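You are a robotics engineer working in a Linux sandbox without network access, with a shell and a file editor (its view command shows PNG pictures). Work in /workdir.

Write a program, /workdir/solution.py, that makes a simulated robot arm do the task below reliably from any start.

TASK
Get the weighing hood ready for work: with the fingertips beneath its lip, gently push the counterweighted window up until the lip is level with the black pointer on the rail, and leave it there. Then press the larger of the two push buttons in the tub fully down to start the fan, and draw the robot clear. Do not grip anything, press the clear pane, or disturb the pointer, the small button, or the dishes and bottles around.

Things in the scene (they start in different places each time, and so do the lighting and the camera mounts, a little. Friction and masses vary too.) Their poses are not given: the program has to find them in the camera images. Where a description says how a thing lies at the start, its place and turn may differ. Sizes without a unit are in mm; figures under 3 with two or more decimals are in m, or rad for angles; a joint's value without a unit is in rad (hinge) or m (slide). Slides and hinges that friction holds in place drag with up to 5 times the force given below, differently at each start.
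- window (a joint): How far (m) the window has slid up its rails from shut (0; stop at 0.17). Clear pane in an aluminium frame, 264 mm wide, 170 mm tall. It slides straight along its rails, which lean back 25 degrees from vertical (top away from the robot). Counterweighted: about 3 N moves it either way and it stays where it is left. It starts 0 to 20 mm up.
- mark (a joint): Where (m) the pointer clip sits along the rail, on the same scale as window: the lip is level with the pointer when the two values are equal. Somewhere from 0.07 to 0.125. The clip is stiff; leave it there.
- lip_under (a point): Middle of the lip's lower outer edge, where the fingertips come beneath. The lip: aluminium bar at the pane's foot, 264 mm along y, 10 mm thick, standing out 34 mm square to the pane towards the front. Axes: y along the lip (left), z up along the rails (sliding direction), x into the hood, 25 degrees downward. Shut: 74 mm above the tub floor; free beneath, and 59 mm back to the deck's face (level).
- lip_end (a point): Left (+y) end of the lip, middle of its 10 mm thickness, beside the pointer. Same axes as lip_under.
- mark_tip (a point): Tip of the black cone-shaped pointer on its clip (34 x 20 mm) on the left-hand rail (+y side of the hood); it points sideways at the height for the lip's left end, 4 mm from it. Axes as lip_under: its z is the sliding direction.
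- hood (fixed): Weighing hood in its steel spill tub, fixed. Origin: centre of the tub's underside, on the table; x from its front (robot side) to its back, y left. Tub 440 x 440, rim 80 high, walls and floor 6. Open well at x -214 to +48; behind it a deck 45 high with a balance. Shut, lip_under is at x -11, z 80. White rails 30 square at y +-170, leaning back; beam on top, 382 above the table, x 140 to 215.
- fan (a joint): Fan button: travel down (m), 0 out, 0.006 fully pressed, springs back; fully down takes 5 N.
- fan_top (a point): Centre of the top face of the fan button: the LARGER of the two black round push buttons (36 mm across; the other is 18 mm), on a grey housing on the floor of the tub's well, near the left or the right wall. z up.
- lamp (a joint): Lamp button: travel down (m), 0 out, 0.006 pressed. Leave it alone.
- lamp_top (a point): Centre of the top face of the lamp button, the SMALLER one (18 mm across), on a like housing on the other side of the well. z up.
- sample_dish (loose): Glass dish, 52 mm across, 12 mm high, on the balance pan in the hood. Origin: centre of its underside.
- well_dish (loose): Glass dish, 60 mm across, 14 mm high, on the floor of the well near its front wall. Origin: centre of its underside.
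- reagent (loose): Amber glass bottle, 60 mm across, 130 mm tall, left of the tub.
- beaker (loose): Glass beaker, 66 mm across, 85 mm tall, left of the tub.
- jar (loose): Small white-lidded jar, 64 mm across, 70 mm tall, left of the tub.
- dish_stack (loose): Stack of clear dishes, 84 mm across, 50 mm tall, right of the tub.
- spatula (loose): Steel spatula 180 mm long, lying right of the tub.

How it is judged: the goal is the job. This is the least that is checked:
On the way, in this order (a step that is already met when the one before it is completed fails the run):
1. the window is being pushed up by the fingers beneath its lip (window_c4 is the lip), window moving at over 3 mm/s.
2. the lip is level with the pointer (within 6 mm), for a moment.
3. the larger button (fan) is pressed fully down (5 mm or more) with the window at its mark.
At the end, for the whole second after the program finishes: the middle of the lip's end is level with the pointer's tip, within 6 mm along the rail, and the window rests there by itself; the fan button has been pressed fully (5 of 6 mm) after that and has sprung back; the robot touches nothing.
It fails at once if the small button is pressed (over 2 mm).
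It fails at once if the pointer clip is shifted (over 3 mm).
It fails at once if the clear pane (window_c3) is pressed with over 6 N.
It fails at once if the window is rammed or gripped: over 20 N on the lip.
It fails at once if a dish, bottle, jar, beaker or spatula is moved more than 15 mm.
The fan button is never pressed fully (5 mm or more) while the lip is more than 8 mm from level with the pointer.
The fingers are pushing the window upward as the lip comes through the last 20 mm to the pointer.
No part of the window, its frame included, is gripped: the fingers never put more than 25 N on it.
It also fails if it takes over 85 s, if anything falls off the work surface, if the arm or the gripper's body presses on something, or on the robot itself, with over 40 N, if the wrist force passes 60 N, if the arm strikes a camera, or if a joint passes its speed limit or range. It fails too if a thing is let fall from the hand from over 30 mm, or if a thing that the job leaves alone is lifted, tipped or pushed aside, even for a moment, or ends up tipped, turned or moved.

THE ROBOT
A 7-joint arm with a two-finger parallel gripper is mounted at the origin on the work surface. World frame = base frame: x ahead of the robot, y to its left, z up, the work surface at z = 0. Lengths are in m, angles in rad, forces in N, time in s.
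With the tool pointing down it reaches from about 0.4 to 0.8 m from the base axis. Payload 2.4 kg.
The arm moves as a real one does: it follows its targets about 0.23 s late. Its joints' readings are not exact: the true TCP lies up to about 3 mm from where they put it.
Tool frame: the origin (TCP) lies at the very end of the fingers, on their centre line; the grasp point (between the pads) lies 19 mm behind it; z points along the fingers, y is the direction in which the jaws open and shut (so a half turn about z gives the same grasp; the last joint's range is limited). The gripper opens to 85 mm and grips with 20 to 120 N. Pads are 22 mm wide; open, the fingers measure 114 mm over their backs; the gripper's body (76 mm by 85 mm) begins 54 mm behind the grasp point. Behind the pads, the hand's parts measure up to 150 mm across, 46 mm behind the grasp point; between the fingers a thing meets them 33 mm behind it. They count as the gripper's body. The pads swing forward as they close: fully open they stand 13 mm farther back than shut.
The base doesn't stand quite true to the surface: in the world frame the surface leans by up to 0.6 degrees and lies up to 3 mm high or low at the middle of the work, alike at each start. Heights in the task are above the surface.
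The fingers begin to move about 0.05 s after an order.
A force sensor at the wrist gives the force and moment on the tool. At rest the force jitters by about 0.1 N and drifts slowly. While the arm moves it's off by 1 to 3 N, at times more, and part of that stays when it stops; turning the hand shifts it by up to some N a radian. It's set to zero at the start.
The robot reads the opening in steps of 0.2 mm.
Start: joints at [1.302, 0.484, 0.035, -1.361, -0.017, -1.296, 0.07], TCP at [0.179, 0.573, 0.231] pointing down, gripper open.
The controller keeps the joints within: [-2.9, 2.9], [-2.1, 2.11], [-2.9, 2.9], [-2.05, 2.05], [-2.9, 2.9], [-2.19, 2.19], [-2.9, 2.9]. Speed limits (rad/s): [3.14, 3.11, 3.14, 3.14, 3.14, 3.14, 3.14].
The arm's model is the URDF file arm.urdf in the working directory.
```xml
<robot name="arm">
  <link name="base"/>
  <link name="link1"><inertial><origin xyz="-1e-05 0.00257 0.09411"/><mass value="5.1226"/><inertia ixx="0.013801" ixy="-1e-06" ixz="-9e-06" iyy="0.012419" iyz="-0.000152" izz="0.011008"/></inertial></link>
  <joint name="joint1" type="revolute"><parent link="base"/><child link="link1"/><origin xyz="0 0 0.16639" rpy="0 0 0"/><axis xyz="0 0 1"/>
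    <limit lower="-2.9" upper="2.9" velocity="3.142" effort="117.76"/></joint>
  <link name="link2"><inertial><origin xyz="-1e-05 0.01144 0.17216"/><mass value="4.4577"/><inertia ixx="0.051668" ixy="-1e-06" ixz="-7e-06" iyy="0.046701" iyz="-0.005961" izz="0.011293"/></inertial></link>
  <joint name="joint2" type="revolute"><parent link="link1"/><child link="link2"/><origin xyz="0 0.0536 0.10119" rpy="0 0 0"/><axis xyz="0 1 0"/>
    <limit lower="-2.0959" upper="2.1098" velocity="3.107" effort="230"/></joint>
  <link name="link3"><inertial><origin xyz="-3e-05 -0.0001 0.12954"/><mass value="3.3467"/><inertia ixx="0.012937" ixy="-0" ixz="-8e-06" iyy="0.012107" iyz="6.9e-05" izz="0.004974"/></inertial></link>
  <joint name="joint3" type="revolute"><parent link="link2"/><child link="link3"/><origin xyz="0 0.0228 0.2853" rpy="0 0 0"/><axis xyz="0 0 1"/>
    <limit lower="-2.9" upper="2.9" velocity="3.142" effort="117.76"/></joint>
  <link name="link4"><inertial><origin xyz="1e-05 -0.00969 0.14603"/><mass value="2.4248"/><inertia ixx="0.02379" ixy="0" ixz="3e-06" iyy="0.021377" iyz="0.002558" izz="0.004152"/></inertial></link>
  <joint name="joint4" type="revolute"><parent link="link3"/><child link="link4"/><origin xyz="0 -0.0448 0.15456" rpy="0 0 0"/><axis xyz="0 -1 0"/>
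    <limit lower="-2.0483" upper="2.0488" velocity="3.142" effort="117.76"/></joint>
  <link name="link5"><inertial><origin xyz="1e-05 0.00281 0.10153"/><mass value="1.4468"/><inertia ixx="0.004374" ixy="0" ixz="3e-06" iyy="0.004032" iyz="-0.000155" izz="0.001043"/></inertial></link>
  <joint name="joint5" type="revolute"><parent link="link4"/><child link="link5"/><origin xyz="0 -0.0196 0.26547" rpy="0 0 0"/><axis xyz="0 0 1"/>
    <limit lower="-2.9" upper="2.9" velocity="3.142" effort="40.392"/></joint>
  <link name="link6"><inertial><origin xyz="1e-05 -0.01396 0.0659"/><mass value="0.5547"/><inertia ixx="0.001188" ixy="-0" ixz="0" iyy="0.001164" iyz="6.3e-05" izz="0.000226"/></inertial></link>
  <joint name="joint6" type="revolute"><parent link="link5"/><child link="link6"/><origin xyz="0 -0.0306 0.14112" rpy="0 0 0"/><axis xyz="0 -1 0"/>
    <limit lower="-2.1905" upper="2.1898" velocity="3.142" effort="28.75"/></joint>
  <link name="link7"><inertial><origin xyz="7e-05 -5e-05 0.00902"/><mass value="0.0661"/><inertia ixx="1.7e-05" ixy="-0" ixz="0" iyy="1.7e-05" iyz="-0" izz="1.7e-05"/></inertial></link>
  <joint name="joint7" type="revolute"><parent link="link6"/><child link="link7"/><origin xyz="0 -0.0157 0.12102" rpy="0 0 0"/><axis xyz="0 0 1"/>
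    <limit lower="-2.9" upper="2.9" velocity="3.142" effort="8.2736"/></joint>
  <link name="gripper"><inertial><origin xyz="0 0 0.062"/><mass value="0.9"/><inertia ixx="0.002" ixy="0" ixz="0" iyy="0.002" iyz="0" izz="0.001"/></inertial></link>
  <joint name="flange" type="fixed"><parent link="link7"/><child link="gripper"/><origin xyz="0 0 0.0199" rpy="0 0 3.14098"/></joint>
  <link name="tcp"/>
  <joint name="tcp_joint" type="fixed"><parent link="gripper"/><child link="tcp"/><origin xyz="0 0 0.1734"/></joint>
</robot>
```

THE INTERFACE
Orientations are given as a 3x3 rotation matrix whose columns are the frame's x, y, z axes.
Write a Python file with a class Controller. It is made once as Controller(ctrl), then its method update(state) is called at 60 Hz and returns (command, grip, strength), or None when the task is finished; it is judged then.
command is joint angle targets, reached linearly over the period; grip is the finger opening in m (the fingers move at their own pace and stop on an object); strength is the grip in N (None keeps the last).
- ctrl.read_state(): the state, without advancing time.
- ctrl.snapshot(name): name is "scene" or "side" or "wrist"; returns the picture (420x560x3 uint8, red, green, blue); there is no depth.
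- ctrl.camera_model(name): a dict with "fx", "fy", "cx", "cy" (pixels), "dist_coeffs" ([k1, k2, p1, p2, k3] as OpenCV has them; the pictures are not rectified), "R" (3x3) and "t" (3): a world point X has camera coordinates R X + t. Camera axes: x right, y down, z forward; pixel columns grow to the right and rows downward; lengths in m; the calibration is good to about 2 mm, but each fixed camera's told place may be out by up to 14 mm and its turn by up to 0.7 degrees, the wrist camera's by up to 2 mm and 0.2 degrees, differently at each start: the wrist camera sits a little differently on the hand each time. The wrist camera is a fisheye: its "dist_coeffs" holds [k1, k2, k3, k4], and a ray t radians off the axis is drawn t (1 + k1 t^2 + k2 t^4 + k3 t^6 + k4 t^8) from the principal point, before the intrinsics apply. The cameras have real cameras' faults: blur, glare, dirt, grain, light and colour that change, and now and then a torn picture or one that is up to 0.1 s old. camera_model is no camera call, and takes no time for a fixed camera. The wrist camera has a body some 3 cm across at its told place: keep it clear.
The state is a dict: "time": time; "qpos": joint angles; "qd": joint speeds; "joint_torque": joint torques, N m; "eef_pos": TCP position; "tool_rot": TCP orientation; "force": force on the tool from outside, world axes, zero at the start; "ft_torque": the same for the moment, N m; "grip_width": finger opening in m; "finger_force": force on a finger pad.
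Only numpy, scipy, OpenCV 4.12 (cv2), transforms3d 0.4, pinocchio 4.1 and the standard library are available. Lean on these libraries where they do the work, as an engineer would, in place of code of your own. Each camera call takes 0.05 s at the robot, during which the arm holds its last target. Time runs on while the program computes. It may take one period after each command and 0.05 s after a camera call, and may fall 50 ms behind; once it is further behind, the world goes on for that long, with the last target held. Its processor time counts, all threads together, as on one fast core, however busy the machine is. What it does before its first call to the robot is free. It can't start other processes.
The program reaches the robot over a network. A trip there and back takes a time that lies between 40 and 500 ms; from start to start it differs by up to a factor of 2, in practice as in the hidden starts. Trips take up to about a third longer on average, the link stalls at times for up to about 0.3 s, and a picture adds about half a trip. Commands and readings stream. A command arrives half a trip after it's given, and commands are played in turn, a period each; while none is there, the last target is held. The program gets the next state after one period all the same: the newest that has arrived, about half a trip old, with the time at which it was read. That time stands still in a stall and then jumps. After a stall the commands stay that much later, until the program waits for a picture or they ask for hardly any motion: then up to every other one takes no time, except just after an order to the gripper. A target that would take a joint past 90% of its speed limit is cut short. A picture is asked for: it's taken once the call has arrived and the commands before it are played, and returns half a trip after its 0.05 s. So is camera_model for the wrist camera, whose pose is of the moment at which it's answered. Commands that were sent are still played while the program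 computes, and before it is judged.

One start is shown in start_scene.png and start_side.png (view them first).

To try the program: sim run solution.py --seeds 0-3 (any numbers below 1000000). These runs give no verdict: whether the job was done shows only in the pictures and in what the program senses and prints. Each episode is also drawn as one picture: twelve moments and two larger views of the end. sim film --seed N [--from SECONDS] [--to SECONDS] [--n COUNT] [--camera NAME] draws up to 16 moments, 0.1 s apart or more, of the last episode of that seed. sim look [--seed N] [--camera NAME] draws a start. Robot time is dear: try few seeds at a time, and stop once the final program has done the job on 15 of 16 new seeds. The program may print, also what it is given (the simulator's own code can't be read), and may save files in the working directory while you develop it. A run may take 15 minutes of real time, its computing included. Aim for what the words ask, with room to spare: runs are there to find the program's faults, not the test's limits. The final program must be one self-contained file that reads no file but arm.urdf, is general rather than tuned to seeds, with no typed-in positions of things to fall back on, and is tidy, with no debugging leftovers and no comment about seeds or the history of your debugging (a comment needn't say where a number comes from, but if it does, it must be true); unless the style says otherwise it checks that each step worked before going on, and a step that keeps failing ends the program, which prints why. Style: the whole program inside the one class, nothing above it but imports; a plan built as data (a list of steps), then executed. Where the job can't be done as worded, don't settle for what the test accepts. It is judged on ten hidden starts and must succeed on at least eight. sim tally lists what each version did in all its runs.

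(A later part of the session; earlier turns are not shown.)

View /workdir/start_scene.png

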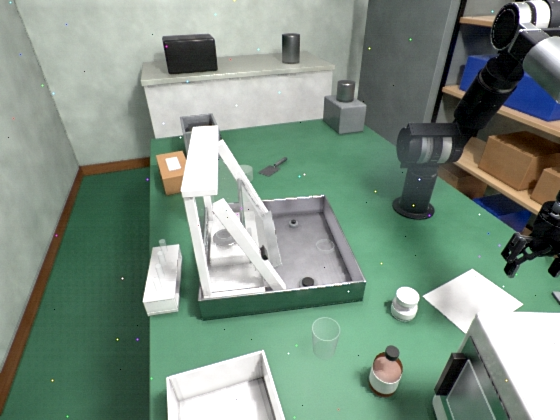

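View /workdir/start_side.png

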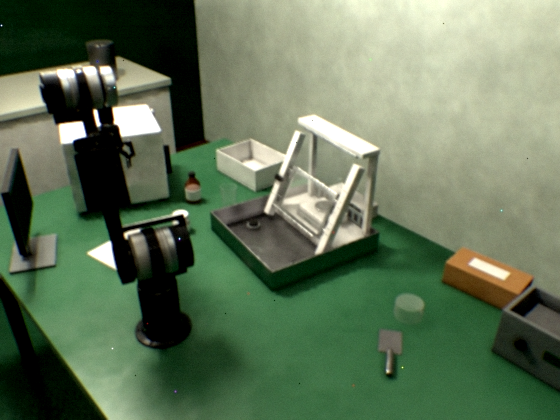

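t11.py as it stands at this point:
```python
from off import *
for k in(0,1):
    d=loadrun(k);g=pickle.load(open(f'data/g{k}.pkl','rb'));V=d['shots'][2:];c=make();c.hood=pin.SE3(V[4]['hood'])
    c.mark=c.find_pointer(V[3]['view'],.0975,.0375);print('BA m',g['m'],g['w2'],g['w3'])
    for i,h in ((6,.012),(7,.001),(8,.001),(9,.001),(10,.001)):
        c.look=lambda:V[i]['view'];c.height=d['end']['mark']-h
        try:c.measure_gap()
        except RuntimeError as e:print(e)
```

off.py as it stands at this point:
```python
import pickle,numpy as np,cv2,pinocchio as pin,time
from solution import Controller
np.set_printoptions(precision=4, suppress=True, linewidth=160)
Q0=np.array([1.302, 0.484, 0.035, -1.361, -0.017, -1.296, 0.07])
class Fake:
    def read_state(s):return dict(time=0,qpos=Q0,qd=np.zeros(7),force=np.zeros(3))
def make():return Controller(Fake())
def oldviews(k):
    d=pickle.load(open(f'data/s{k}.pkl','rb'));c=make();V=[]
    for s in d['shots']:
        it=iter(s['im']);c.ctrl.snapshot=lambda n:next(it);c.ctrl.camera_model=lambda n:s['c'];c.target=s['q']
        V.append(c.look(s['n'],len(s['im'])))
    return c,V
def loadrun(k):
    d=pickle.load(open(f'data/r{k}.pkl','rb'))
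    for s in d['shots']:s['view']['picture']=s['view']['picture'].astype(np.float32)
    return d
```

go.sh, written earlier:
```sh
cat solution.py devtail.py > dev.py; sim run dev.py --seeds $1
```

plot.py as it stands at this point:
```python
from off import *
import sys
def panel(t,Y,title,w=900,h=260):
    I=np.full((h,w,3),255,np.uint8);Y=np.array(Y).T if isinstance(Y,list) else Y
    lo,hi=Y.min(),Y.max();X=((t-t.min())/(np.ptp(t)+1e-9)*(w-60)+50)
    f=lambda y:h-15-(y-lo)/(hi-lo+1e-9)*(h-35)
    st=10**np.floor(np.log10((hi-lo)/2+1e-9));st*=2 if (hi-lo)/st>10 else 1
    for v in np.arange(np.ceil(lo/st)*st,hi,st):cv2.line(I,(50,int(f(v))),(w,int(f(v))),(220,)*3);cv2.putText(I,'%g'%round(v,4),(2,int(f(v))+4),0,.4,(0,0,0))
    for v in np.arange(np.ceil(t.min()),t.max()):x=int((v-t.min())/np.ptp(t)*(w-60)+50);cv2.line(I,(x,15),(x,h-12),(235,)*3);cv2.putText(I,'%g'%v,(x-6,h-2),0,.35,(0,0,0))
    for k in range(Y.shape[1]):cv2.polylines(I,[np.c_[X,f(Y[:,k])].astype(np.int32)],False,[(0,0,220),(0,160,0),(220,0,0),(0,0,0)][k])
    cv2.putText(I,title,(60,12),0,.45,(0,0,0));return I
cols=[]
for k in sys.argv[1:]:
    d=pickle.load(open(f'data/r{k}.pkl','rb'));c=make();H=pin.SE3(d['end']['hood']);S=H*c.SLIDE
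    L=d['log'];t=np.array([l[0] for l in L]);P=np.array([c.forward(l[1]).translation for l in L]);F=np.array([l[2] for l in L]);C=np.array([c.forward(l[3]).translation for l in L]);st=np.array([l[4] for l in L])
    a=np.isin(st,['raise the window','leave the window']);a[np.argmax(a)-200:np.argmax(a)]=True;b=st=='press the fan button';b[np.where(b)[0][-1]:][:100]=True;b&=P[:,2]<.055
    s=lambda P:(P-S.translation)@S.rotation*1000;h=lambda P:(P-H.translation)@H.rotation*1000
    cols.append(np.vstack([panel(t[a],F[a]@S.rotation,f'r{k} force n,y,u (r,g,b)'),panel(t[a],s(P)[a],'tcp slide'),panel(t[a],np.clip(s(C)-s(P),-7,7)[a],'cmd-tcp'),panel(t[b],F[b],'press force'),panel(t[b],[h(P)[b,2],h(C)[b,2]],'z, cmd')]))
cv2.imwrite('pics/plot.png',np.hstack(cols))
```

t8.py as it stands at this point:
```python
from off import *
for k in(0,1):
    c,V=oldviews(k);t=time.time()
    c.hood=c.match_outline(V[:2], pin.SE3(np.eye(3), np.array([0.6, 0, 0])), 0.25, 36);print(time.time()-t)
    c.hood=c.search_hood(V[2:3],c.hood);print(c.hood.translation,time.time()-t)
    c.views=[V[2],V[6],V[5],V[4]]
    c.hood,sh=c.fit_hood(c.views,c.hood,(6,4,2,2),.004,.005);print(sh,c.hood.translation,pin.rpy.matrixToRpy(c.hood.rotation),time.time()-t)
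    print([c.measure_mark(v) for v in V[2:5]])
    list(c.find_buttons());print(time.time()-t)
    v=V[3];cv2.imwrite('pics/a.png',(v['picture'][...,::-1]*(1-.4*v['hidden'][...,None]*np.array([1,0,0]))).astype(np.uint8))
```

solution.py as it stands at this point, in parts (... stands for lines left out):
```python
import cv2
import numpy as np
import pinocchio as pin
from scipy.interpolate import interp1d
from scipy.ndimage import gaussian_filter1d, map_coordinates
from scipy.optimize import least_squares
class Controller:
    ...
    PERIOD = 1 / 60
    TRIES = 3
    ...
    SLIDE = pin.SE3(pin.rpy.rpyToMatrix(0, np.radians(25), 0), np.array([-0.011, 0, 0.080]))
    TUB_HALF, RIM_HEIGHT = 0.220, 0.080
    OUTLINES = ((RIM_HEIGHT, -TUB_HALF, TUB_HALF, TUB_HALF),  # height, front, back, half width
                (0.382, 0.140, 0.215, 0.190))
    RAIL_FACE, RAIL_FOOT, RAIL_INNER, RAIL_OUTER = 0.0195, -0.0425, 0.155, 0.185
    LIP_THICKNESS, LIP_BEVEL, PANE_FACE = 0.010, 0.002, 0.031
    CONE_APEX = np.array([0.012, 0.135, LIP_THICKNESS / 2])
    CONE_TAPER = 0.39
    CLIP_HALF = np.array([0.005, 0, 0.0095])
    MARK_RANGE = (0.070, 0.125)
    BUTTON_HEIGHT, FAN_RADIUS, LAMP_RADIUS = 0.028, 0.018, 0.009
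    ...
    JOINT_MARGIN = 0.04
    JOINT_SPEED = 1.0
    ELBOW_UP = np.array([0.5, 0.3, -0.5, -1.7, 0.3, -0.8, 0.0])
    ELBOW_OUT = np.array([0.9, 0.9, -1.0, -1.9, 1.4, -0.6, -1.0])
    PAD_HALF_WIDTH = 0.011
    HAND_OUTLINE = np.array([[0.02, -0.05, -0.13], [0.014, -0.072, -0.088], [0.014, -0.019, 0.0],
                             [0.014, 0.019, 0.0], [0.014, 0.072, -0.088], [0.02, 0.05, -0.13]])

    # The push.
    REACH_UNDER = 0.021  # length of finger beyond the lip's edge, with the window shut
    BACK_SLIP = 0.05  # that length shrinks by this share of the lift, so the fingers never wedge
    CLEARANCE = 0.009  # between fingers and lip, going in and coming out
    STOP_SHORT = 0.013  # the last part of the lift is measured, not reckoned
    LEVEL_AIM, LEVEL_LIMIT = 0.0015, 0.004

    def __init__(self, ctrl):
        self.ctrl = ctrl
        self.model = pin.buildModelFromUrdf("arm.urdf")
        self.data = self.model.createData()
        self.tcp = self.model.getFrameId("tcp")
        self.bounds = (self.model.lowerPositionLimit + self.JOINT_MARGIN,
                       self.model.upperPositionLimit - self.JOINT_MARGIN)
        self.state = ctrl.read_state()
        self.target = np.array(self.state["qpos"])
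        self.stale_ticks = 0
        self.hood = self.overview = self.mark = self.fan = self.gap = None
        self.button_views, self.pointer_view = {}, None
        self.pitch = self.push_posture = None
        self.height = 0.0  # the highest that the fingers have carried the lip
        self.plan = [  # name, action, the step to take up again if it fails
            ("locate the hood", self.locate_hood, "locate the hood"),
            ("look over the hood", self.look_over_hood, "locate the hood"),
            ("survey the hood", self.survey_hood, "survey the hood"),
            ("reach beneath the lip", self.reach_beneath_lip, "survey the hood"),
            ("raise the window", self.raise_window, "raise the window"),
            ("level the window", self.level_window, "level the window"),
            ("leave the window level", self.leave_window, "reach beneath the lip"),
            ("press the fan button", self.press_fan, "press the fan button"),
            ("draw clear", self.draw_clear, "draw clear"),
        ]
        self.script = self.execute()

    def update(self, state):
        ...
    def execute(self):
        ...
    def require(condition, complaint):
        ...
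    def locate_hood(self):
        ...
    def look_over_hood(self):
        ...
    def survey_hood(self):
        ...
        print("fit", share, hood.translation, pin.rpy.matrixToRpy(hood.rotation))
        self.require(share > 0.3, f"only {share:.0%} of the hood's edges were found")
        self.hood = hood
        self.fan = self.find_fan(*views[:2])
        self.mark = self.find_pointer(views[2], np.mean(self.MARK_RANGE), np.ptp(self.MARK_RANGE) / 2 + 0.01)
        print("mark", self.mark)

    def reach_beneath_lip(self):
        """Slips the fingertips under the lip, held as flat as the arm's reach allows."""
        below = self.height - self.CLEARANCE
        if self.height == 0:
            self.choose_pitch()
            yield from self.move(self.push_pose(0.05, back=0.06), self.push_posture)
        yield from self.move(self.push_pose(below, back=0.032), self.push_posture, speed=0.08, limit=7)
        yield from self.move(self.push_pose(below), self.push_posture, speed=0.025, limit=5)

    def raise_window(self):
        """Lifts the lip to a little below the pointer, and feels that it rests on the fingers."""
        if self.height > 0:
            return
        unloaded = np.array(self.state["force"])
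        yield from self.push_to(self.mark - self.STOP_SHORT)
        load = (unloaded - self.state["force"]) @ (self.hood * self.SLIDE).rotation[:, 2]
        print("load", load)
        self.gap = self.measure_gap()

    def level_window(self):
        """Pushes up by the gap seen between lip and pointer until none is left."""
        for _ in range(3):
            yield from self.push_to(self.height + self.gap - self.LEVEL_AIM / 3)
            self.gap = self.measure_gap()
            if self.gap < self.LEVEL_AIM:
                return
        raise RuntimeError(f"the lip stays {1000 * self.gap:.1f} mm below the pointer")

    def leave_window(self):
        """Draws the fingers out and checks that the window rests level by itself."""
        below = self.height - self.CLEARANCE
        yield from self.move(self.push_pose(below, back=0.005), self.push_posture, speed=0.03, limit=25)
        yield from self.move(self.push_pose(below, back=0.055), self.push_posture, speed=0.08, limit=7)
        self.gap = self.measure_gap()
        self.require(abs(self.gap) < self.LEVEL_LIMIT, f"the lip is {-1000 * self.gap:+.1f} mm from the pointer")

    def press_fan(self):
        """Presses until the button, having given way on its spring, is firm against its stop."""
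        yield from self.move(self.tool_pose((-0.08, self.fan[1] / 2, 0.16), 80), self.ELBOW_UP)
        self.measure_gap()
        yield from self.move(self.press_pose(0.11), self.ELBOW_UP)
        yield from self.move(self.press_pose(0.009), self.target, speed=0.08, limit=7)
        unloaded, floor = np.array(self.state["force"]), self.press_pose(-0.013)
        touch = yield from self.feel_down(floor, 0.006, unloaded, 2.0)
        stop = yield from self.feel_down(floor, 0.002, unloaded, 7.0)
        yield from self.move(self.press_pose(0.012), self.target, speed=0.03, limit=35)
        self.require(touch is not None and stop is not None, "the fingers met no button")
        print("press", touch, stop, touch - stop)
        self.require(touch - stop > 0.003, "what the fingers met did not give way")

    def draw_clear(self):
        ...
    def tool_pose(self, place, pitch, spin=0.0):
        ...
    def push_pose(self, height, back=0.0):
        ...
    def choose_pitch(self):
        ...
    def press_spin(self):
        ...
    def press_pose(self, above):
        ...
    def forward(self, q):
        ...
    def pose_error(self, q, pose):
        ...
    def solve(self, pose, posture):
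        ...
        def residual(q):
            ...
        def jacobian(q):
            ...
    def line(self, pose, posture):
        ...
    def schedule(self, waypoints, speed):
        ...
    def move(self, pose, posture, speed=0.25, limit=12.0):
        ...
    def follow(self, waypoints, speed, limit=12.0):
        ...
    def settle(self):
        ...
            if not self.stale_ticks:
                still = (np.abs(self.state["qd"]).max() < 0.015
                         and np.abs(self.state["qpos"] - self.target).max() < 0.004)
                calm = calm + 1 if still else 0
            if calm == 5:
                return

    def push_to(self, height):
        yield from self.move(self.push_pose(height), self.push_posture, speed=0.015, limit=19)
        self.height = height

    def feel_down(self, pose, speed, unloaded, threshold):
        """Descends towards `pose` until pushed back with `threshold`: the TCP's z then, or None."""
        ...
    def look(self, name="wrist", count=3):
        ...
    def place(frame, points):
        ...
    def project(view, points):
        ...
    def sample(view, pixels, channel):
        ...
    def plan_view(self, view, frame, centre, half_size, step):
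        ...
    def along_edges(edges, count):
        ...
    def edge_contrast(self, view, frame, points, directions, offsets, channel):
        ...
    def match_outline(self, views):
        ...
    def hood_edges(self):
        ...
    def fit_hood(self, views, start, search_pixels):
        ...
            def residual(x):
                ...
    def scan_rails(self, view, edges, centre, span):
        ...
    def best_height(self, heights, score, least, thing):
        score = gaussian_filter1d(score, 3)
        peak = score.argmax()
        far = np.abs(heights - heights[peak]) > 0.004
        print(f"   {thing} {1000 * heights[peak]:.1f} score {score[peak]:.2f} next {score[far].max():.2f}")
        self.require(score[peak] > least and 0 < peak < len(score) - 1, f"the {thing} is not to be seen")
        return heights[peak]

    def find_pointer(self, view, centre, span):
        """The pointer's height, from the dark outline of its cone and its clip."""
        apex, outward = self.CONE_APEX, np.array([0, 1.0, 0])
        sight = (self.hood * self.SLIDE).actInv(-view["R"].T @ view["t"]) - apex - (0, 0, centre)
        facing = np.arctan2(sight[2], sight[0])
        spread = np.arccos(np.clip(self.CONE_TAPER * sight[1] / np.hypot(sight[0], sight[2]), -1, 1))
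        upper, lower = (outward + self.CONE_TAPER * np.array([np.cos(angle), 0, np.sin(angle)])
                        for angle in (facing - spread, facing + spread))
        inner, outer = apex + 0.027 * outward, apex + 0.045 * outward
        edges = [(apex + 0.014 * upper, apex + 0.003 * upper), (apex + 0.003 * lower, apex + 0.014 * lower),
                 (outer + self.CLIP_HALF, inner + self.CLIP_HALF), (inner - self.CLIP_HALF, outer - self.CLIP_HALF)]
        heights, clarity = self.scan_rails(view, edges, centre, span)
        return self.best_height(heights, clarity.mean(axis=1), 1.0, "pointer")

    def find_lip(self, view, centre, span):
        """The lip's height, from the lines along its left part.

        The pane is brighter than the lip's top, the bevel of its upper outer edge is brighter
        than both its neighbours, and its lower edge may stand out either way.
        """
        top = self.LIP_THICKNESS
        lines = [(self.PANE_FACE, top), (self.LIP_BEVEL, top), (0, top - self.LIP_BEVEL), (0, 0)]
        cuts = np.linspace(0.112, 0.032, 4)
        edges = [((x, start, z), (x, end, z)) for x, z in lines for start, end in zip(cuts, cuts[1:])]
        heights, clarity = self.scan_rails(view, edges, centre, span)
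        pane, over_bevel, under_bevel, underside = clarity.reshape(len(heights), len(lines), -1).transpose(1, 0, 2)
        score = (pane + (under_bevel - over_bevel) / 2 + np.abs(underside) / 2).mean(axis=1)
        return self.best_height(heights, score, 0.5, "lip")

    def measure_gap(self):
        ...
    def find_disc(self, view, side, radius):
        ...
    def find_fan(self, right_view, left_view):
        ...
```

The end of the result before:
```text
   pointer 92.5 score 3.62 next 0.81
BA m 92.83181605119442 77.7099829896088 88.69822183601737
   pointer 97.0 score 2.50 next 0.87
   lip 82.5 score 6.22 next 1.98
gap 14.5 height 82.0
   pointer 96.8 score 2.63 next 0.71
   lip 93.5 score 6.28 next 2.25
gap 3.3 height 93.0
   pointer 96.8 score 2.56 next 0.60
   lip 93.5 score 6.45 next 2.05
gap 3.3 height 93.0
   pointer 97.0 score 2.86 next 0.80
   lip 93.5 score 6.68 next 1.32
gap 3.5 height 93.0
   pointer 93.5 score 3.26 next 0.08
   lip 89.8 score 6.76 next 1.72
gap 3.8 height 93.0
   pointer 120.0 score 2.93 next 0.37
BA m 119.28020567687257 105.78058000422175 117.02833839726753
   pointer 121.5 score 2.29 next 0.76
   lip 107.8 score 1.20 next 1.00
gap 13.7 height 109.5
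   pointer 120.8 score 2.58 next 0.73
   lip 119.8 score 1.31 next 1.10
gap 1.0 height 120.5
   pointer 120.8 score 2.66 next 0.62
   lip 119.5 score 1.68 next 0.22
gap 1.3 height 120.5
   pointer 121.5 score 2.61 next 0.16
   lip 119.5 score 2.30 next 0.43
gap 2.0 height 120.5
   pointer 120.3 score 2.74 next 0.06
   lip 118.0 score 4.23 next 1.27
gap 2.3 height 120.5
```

```bash
cd /workdir && python3 - <<'E'
s=open('solution.py').read()
a=s.index("    def reach_beneath_lip");b=s.index("    def press_fan")
s=s[:a]+'''    def reach_beneath_lip(self):
        """Slips the fingertips under the lip, held as flat as the arm's reach allows."""
        self.choose_pitch()
        yield from self.slip_in()

    def raise_window(self):
        """Lifts the lip to a little below the pointer, and feels that it rests on the fingers."""
        yield from self.push_to(self.mark - self.STOP_SHORT)
        load = (self.unloaded - self.state["force"]) @ (self.hood * self.SLIDE).rotation[:, 2]
        print("load", load)

    def gauge_gap(self):
        """Reads the gap left to the pointer from where the hand is or, in glare, from aside."""
        try:
            self.gap = self.measure_gap()
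        except RuntimeError:
            yield from self.slip_out()
            self.gap = self.measure_gap()

    def level_window(self):
        if self.gap > 0:
            yield from self.slip_in()
            yield from self.push_to(self.height + self.gap)

    def check_window(self):
        """Lets go, and sees that the window rests level with the pointer by itself."""
        yield from self.slip_out()
        self.gap = 0.0  # should the reading fail, there is nothing to push by
        self.gap = self.measure_gap()
        self.require(-self.MOST_OVER < self.gap < self.MOST_SHORT,
                     f"the lip is {-1000 * self.gap:+.1f} mm from the pointer")

'''+s[b:]
s=s.replace('''            ("level the window", self.level_window, "level the window"),
            ("leave the window level", self.leave_window, "reach beneath the lip"),
''','''            ("gauge the gap", self.gauge_gap, "gauge the gap"),
            ("level the window", self.level_window, "gauge the gap"),
            ("check the window", self.check_window, "level the window"),
''')
s=s.replace("    LEVEL_AIM, LEVEL_LIMIT = 0.0015, 0.004\n","    MOST_SHORT, MOST_OVER = 0.0025, 0.005\n")
s=s.replace('''        yield from self.move(self.tool_pose((-0.08, self.fan[1] / 2, 0.16), 80), self.ELBOW_UP)
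        self.measure_gap()
''','')
s=s.replace('''    def push_to(self, height):''','''    def slip_in(self):
        """Brings the fingertips beneath the lip, not yet touching it."""
        if not self.beneath:
            below = self.height - self.CLEARANCE
            yield from self.move(self.push_pose(max(below, 0.05), back=0.06), self.push_posture)
            yield from self.move(self.push_pose(below, back=0.032), self.push_posture, speed=0.08, limit=7)
            yield from self.move(self.push_pose(below), self.push_posture, speed=0.025, limit=5)
            self.beneath, self.unloaded = True, np.array(self.state["force"])

    def slip_out(self):
        """Lowers the fingers off the lip and takes the camera in front of the pointer."""
        if self.beneath:
            below = self.height - self.CLEARANCE
            yield from self.move(self.push_pose(below, back=0.005), self.push_posture, speed=0.03, limit=25)
            yield from self.move(self.push_pose(below, back=0.05), self.push_posture, speed=0.08, limit=7)
            self.beneath = False
        aside = self.SLIDE * np.array([-0.07, 0.09, self.mark - 0.06])
        yield from self.move(self.tool_pose(aside, 75), self.ELBOW_UP)

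    def push_to(self, height):''')
s=s.replace("        self.button_views, self.pointer_view = {}, None\n        self.pitch = self.push_posture = None\n","        self.pitch = self.push_posture = self.unloaded = None\n        self.beneath = False  # whether the fingertips are under the lip\n")
s=s.replace('''        heights, clarity = self.scan_rails(view, edges, centre, span)
        pane,''','''        highlights_stretched = dict(view, picture=-100 * np.log(262 - view["picture"]))
        heights, clarity = self.scan_rails(highlights_stretched, edges, centre, span)
        pane,''')
open('solution.py','w').write(s)
E
python3 t11.py
```

```text
   pointer 92.5 score 3.62 next 0.81
BA m 92.83181605119442 77.7099829896088 88.69822183601737
   pointer 97.0 score 2.50 next 0.87
   lip 82.5 score 7.14 next 3.11
gap 14.5 height 82.0
   pointer 96.8 score 2.63 next 0.71
   lip 93.5 score 7.15 next 3.59
gap 3.3 height 93.0
   pointer 96.8 score 2.56 next 0.60
   lip 93.5 score 7.89 next 3.18
gap 3.3 height 93.0
   pointer 97.0 score 2.86 next 0.80
   lip 93.3 score 7.71 next 1.72
gap 3.8 height 93.0
   pointer 93.5 score 3.26 next 0.08
   lip 90.0 score 7.02 next 2.09
gap 3.5 height 93.0
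   pointer 120.0 score 2.93 next 0.37
BA m 119.28020567687257 105.78058000422175 117.02833839726753
   pointer 121.5 score 2.29 next 0.76
   lip 108.5 score 3.96 next 1.61
gap 13.0 height 109.5
   pointer 120.8 score 2.58 next 0.73
   lip 120.0 score 4.26 next 1.93
gap 0.8 height 120.5
   pointer 120.8 score 2.66 next 0.62
   lip 119.5 score 4.84 next 1.01
gap 1.3 height 120.5
   pointer 121.5 score 2.61 next 0.16
   lip 119.8 score 5.40 next 1.32
gap 1.8 height 120.5
   pointer 120.3 score 2.74 next 0.06
   lip 118.0 score 7.42 next 1.89
gap 2.3 height 120.5
```

```bash
cd /workdir && python3 - <<'E'
s=open('solution.py').read()
s=s.replace('self.require(score[peak] > least and 0 < peak < len(score) - 1, f"the {thing} is not to be seen")','''self.require(score[peak] > max(least, 1.4 * score[far].max()) and 0 < peak < len(score) - 1,
                     f"the {thing} does not show clearly")''')
s=s.replace('score, 0.5, "lip"','score, 2.0, "lip"')
open('solution.py','w').write(s)
s=open('plot.py').read()
s=s.replace("['raise the window','leave the window']","['raise the window','gauge the gap','level the window']").replace("cv2.imwrite('pics/plot.png',np.hstack(cols))","cv2.imwrite('pics/plot.png',np.vstack([np.hstack(cols[i:i+2]) for i in range(0,len(cols),2)]))")
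s=s.replace("panel(t[a],s(P)[a],'tcp slide'),panel(t[a],np.clip(s(C)-s(P),-7,7)[a],'cmd-tcp'),","").replace(",panel(t[b],[h(P)[b,2],h(C)[b,2]],'z, cmd')","")
open('plot.py','w').write(s)
E
sh go.sh 2-5
```

```text
seed 2: ran (50.78 s, 2.06 s of it while the program computed)
  peaks (forces smoothed over 0.04 s; joint_speed as a share of its limit): {'wrist_N': 10.51, 'joint_speed': 0.32}
  printed:
    0.0 locate the hood
    outline 1.7000221
    0.0 look over the hood
    search [0.15 0.16 0.16 0.26 0.27 0.34 0.37 0.42 0.52 0.56 0.59 0.61 0.69 0.79 0.8 ]
    5.2 survey the hood
    fit 0.6500711237553343 [ 0.5696 -0.1061 -0.0004] [ 0.007  -0.0062 -0.1761]
    buttons 1 (array([-0.0965,  0.141 ,  0.028 ]), np.float32(0.7264666)) (array([-0.0845, -0.16  ,  0.028 ]), np.float32(0.83364075)) {-1: np.float32(1.3609273), 1: np.float32(1.5601074)}
       pointer 109.8 score 3.46 next 1.28
    mark 0.10975000000000004
    12.9 reach beneath the lip
    pitch 51 [ 0.5817  1.0077 -1.1013 -1.9922  2.0362 -0.7496 -1.5622]
    20.3 raise the window
    load 2.6995578058950516
    28.2 gauge the gap
       pointer 113.8 score 2.09 next 0.51
       lip 96.3 score 8.05 next 2.27
    gap 17.5 height 96.8
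    28.2 level the window
    30.6 check the window
       pointer 110.3 score 2.82 next 0.63
       lip 109.5 score 6.27 next 1.84
    gap 0.8 height 114.3
    35.7 press the fan button
    press 0.028709476023712405 0.023768652674224913 0.0049408233494874915
    46.5 draw clear
    Done: lip -0.8 mm from the pointer, fan button pressed.
    data/r5.pkl
seed 3: ran (50.31 s, 2.08 s of it while the program computed)
  peaks (forces smoothed over 0.04 s; joint_speed as a share of its limit): {'wrist_N': 11.62, 'joint_speed': 0.31}
  printed:
    0.0 locate the hood
    outline 2.3191993
    0.0 look over the hood
    search [0.18 0.27 0.33 0.38 0.38 0.39 0.4  0.41 0.42 0.5  0.51 0.62 0.7  0.73 0.74]
    5.0 survey the hood
    fit 0.6619318181818182 [ 0.5323 -0.0219 -0.0008] [ 0.0068 -0.0061  0.0217]
    buttons -1 (array([-0.089, -0.153,  0.028]), np.float32(0.8366139)) (array([-0.0895,  0.145 ,  0.028 ]), np.float32(0.8030966)) {-1: np.float32(1.6397104), 1: np.float32(1.3351599)}
       pointer 94.0 score 3.29 next 0.74
    mark 0.09400000000000003
    13.3 reach beneath the lip
    pitch 61 [ 0.683   0.8213 -0.9877 -1.9954  1.6152 -0.6337 -1.3674]
    20.7 raise the window
    load 3.2811970032290514
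    27.5 gauge the gap
       pointer 97.8 score 1.72 next 1.08
       lip 82.5 score 6.68 next 2.96
    gap 15.2 height 81.0
    27.5 level the window
    29.8 check the window
       pointer 95.3 score 2.62 next 0.38
       lip 93.5 score 6.22 next 1.85
    gap 1.8 height 96.3
    34.4 press the fan button
    press 0.02629516228038598 0.021512979776848722 0.0047821825035372564
    45.9 draw clear
    Done: lip -1.8 mm from the pointer, fan button pressed.
    data/r2.pkl
seed 4: ran (50.02 s, 1.97 s of it while the program computed)
  peaks (forces smoothed over 0.04 s; joint_speed as a share of its limit): {'wrist_N': 10.3, 'joint_speed': 0.32}
  printed:
    0.0 locate the hood
    outline 1.9937708
    0.0 look over the hood
    search [0.14 0.27 0.28 0.28 0.29 0.48 0.77 0.95 0.95 0.95 0.95 0.95 0.95 0.95 0.95]
    5.1 survey the hood
    fit 0.7503526093088858 [ 0.6095  0.0763 -0.0022] [ 0.002  -0.004  -0.1791]
    buttons 1 (array([-0.0785,  0.149 ,  0.028 ]), np.float32(0.86353785)) (array([-0.074, -0.151,  0.028]), np.float32(0.77323925)) {-1: np.float32(1.4040661), 1: np.float32(1.6367772)}
       pointer 92.5 score 3.12 next 1.11
    mark 0.09250000000000003
    13.2 reach beneath the lip
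    pitch 45 [ 1.0592  1.1557 -1.1446 -1.9171  2.124  -0.4832 -1.1588]
    20.7 raise the window
    load 2.8052214567754596
    27.5 gauge the gap
       pointer 96.3 score 1.55 next 0.53
       lip 80.0 score 6.02 next 2.62
    gap 16.2 height 79.5
    27.5 level the window
    30.0 check the window
       pointer 93.0 score 2.47 next 0.36
       lip 92.3 score 6.97 next 2.76
    gap 0.8 height 95.8
    35.2 press the fan button
    press 0.030409818807002643 0.025111175414003338 0.005298643392999305
    45.5 draw clear
    Done: lip -0.8 mm from the pointer, fan button pressed.
    data/r4.pkl
seed 5: ran (48.81 s, 2.05 s of it while the program computed)
  peaks (forces smoothed over 0.04 s; joint_speed as a share of its limit): {'wrist_N': 10.13, 'joint_speed': 0.32}
  printed:
    0.0 locate the hood
    outline 1.8195237
    0.0 look over the hood
    search [0.2  0.25 0.26 0.28 0.4  0.41 0.53 0.6  0.66 0.8  0.8  0.81 0.81 0.82 0.83]
    5.2 survey the hood
    fit 0.75 [ 0.5959 -0.0102 -0.0008] [ 0.006  -0.0051 -0.0994]
    buttons 1 (array([-0.0895,  0.142 ,  0.028 ]), np.float32(0.7535258)) (array([-0.0815, -0.1575,  0.028 ]), np.float32(0.82180566)) {-1: np.float32(1.2781525), 1: np.float32(1.5753314)}
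       pointer 91.3 score 3.79 next 0.82
    mark 0.09125000000000003
    12.9 reach beneath the lip
    pitch 47 [ 0.8122  1.1003 -1.1478 -1.9908  2.1847 -0.7304 -1.5104]
    20.2 raise the window
    load 3.161174181976043
    26.9 gauge the gap
       pointer 96.0 score 2.10 next 1.13
       lip 79.5 score 7.77 next 2.25
    gap 16.5 height 78.3
    26.9 level the window
    29.2 check the window
       pointer 92.0 score 3.22 next 0.05
       lip 92.3 score 5.97 next 1.62
    gap -0.3 height 94.8
    34.2 press the fan button
    press 0.029325913080846283 0.024321909960322054 0.005004003120524229
    44.5 draw clear
    Done: lip +0.3 mm from the pointer, fan button pressed.
    data/r3.pkl
seed 2 drawn, picture: /workdir/pics/film_9_2.png
seed 3 drawn, picture: /workdir/pics/film_9_3.png
seed 4 drawn, picture: /workdir/pics/film_9_4.png
seed 5 drawn, picture: /workdir/pics/film_9_5.png
4 run
```

```bash
cd /workdir && python3 plot.py 2 3 4 5; cat > mont.py <<'E'
import pickle,sys,cv2,numpy as np
o=[]
for k in sys.argv[1:]:
    d=pickle.load(open(f'data/r{k}.pkl','rb'));S=d['shots'];im=[S[i]['view']['picture'][:300,:,::-1].copy() for i in(2,-2,-1)];cv2.putText(im[0],k,(5,20),0,.7,(0,0,255),2)
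    o.append(np.hstack(im))
cv2.imwrite('pics/a.png',np.vstack(o))
E
python3 mont.py 2 3 4 5
```

View /workdir/pics/plot.png

View /workdir/pics/a.png

View /workdir/pics/film_9_3.png

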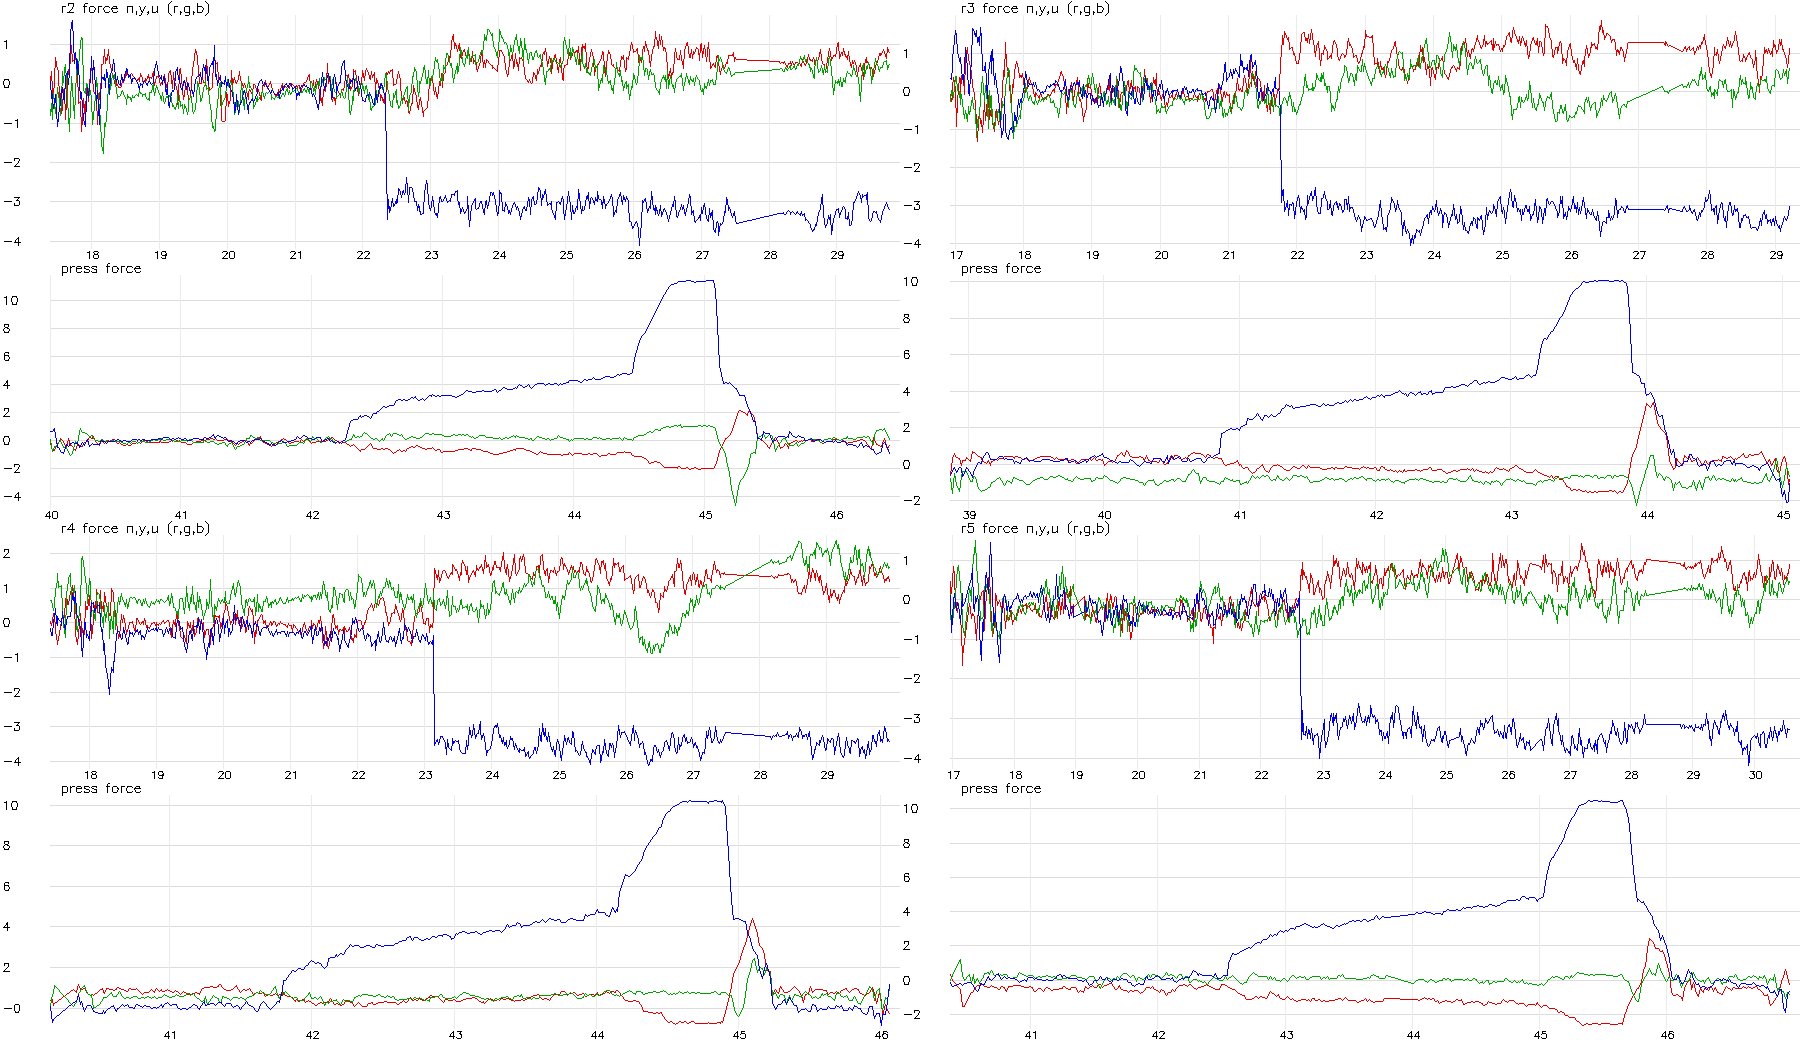

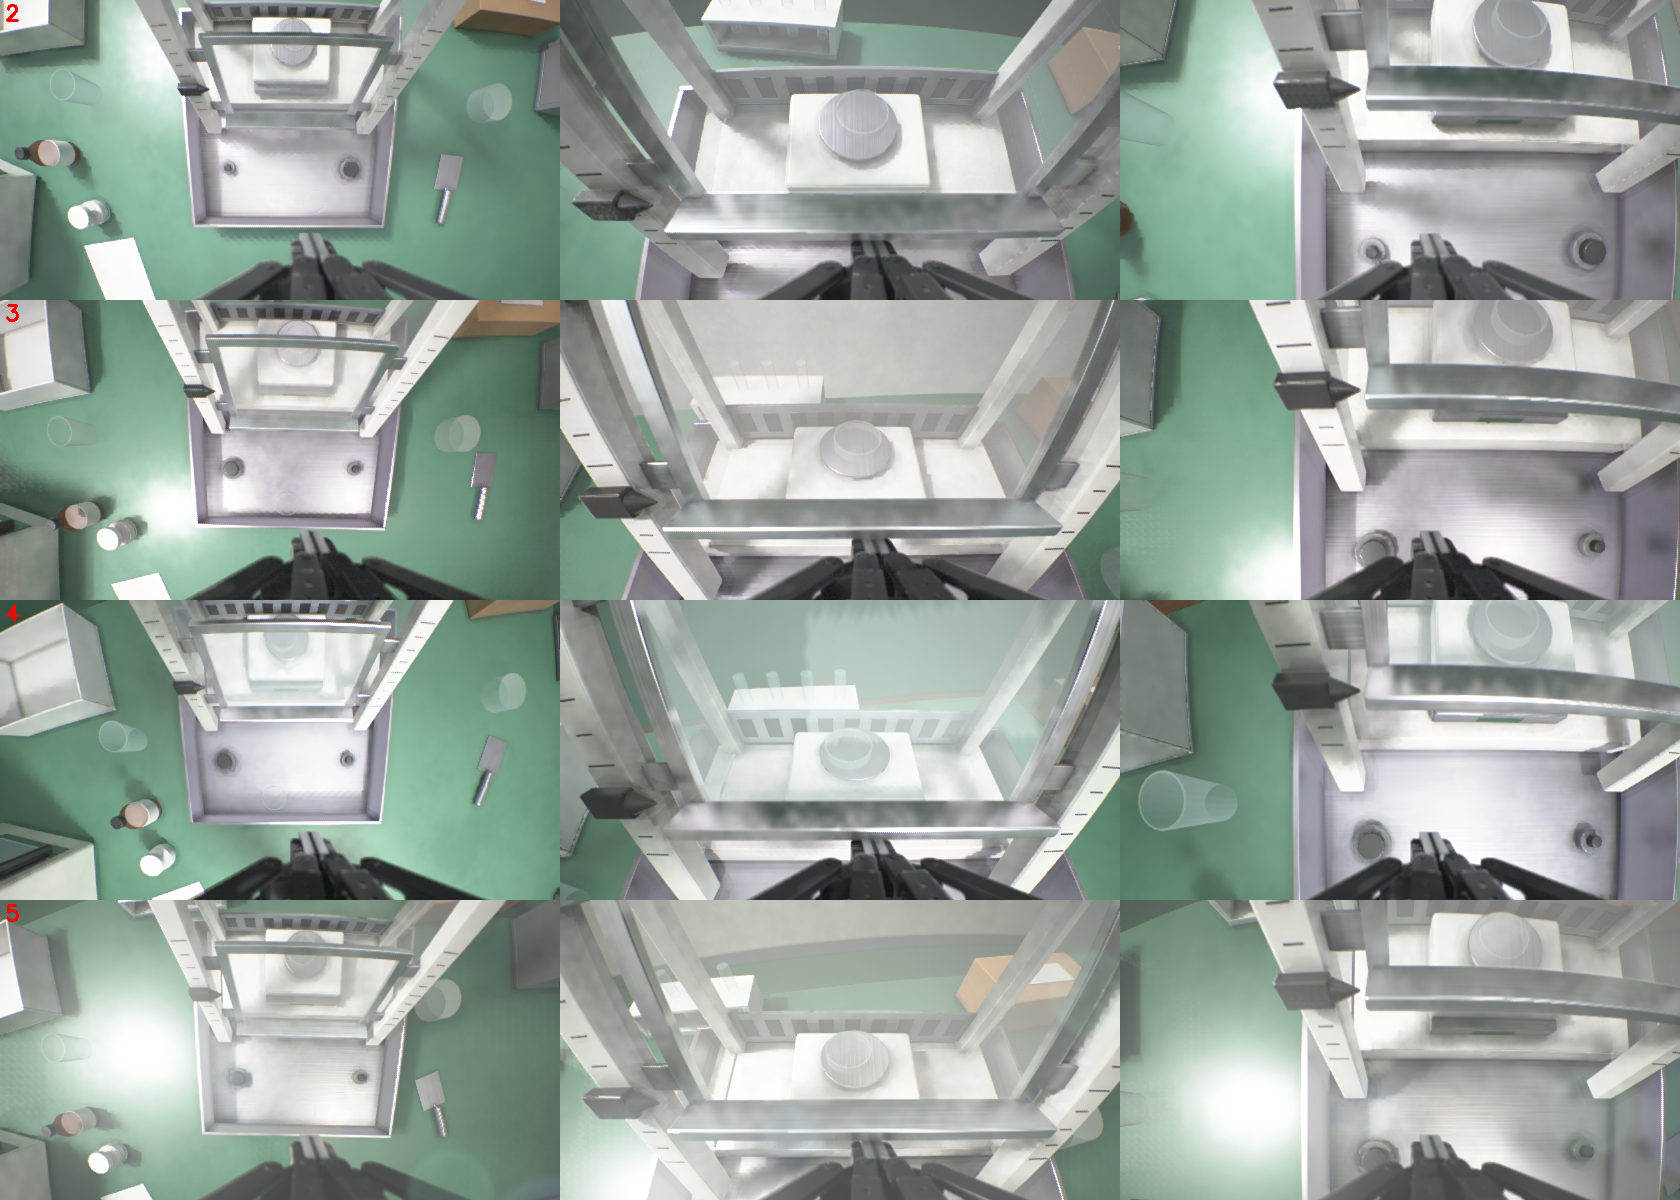

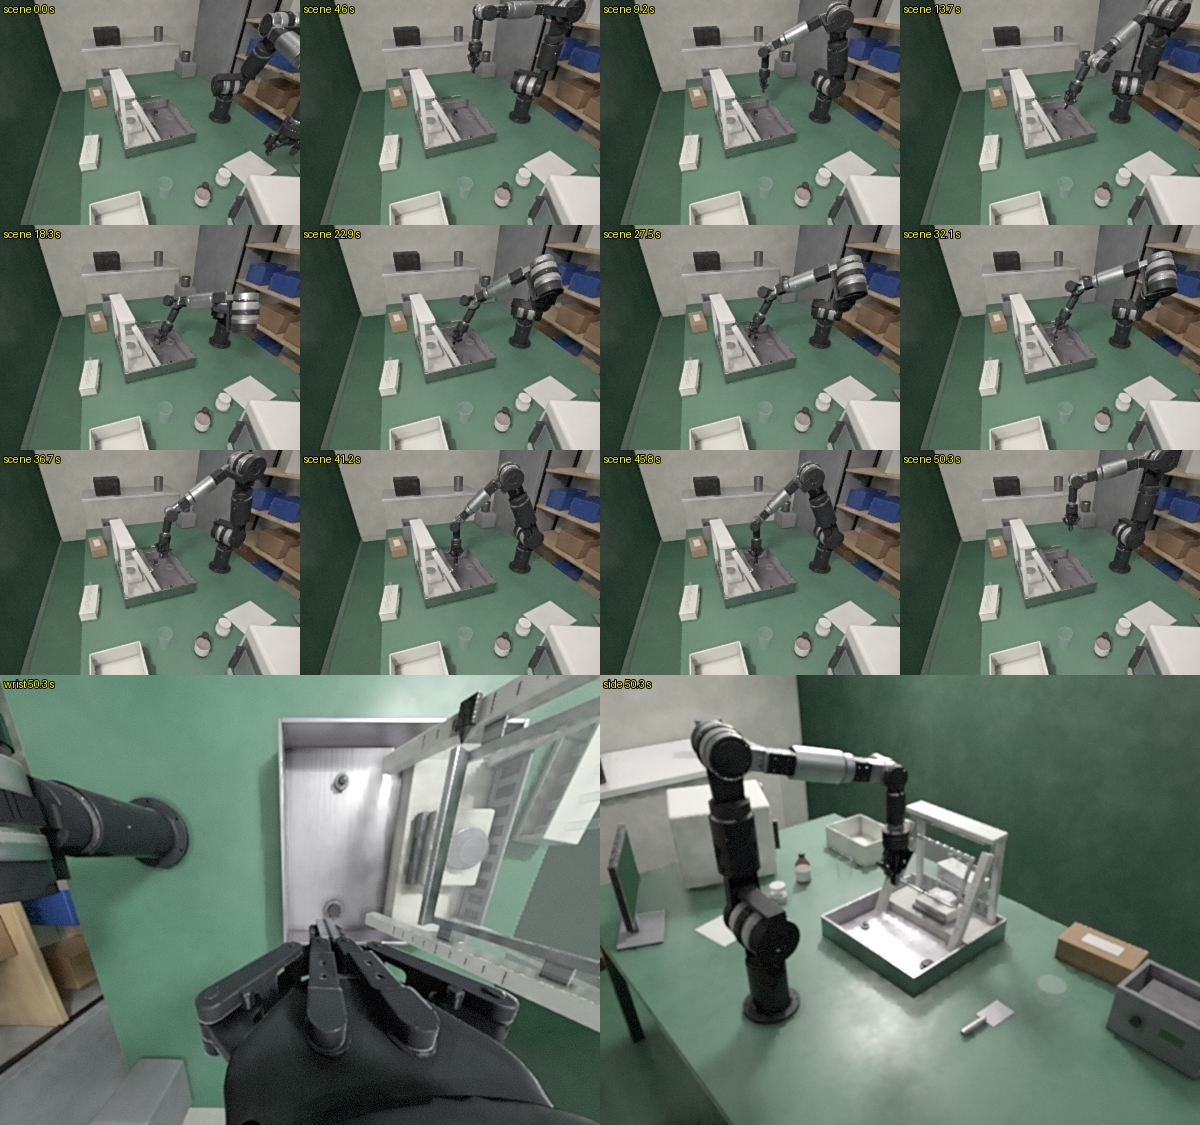

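```bash
cd /workdir && cat > t12.py <<'E'
from off import *
import sys
rng=np.random.default_rng(0)
def job(k):
    d=loadrun(k);S=d['shots'];c=make();H=pin.SE3(S[6]['hood']);C=pin.SE3(S[2]['hood']);o=S[2]['view']
    out=f'r{k} coarse err {(H.actInv(C).translation*1000).round(0)} {np.degrees(pin.log3(H.actInv(C).rotation)[2]):.1f} overview err {(H.actInv(pin.SE3(S[3]["hood"])).translation*1000).round(0)}\n  '
    for t in range(8):
        a=rng.uniform(0,7);g=pin.SE3(pin.rpy.rpyToMatrix(0,0,pin.rpy.matrixToRpy(H.rotation)[2]+rng.uniform(-.04,.04)),np.r_[H.translation[:2]+.038*np.array([np.cos(a),np.sin(a)]),0])
        sh=np.arange(-2,3)*.014
        h,s=max([c.fit_hood([o],g*pin.SE3(np.eye(3),np.array([x,y,0])),(12,7,4,2)) for x in sh for y in sh[::2]],key=lambda f:f[1])
        h2,s2=c.fit_hood([s['view'] for s in S[2:6]],h,(6,4,2,2))
        out+=f'{np.linalg.norm(h.translation-H.translation)*1000:.0f}>{np.linalg.norm(h2.translation-H.translation)*1000:.1f}({s:.2f},{s2:.2f}) '
    return out
from multiprocessing import Pool
with Pool(4) as p:print('\n'.join(p.map(job,map(int,sys.argv[1:]))))
E
OMP_NUM_THREADS=1 python3 t12.py 0 1 2 3 4 5
cat > t13.py <<'E'
from off import *
import sys
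rows=[]
for k in map(int,sys.argv[1:]):
    d=loadrun(k);S=d['shots'];c=make();c.hood=pin.SE3(S[6]['hood']);row=[]
    for side,v in((-1,S[3]['view']),(1,S[4]['view'])):
        p,sc=c.find_disc(v,side,.018);p2,sc2=c.find_disc(v,side,.009)
        I=c.plan_view(v,c.hood,p,(.035,.035),.0005);row.append(np.nan_to_num(I)[...,::-1]);I=I.mean(2);r=np.hypot(*np.mgrid[-70:71,-70:71])*.5
        core,ring,out=[np.nanmedian(I[(r>=a)&(r<b)]) for a,b in((0,7),(11,16),(20,24))]
        print(k,side,'%.2f %.2f'%(sc,sc2),(p2-p)[:2]*1000,'core %.0f ring %.0f out %.0f  ratio %.2f'%(core,ring,out,(ring-core)/(out-core)))
    rows.append(np.vstack(row))
cv2.imwrite('pics/a.png',cv2.resize(np.hstack(rows).astype(np.uint8),None,fx=1.5,fy=1.5))
E
python3 t13.py 0 1 2 3 4 5
```

View /workdir/pics/a.png

```text
r0 coarse err [-19. -19.   1.] -0.8 overview err [-1. -0. -0.]
  1>0.4(0.94,0.76) 1>0.4(0.94,0.76) 1>0.4(0.94,0.76) 1>0.4(0.94,0.77) 1>0.4(0.94,0.77) 1>0.4(0.94,0.76) 1>0.5(0.94,0.77) 1>0.4(0.94,0.76) 
r1 coarse err [-6. -8. -1.] 1.1 overview err [-2. -0. -0.]
  2>0.4(0.58,0.58) 2>0.4(0.58,0.58) 2>0.4(0.49,0.58) 2>0.4(0.58,0.58) 2>0.4(0.58,0.57) 2>0.4(0.58,0.58) 2>0.4(0.58,0.58) 2>0.4(0.58,0.58) 
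r2 coarse err [4. 0. 1.] 0.3 overview err [-1.  0.  0.]
  1>0.1(0.70,0.66) 1>0.0(0.74,0.66) 1>0.0(0.73,0.66) 1>0.0(0.73,0.66) 1>0.1(0.68,0.66) 1>0.0(0.73,0.66) 1>0.0(0.73,0.66) 1>0.1(0.70,0.66) 
r3 coarse err [7. 7. 1.] 1.2 overview err [-1. -1.  0.]
  1>0.0(0.82,0.75) 1>0.0(0.82,0.75) 1>0.0(0.82,0.75) 1>0.0(0.82,0.75) 1>0.0(0.81,0.75) 1>0.0(0.81,0.75) 1>0.0(0.81,0.75) 1>0.0(0.81,0.75) 
r4 coarse err [-3. -9.  2.] -0.2 overview err [-2. -1. -1.]
  2>0.0(0.95,0.76) 2>0.0(0.95,0.76) 2>0.0(0.95,0.76) 2>0.0(0.95,0.76) 2>0.0(0.95,0.75) 2>0.0(0.95,0.75) 2>0.0(0.95,0.75) 2>0.0(0.95,0.76) 
r5 coarse err [25. 22.  0.] 1.1 overview err [-1. -0.  0.]
  1>0.0(0.79,0.65) 1>0.0(0.79,0.65) 1>0.0(0.79,0.65) 1>0.0(0.80,0.65) 1>0.0(0.80,0.65) 1>0.0(0.80,0.65) 1>0.0(0.80,0.65) 1>0.0(0.80,0.65) 
0 -1 0.83 0.84 [-1.  1.] core 112 ring 151 out 199  ratio 0.46
0 1 0.78 0.48 [ 7.5 -6.5] core 113 ring 111 out 154  ratio -0.03
1 -1 0.70 0.83 [-0.5  0.5] core 163 ring 223 out 254  ratio 0.66
1 1 0.65 0.58 [ 8.5 -9.5] core 216 ring 210 out 247  ratio -0.20
2 -1 0.84 0.55 [-66.   30.5] core 102 ring 101 out 137  ratio -0.04
2 1 0.79 0.80 [2.5 4. ] core 110 ring 153 out 222  ratio 0.38
3 -1 0.77 0.82 [-2.   3.5] core 87 ring 120 out 159  ratio 0.45
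3 1 0.75 0.51 [ 7.5 -8. ] core 111 ring 108 out 148  ratio -0.09
4 -1 0.86 0.77 [-1.5 -1. ] core 116 ring 160 out 232  ratio 0.38
4 1 0.86 0.55 [8.5 6. ] core 112 ring 111 out 144  ratio -0.01
5 -1 0.77 0.83 [-0.5  2. ] core 98 ring 129 out 162  ratio 0.49
5 1 0.73 0.59 [-0.5 -9.5] core 123 ring 125 out 155  ratio 0.05
```

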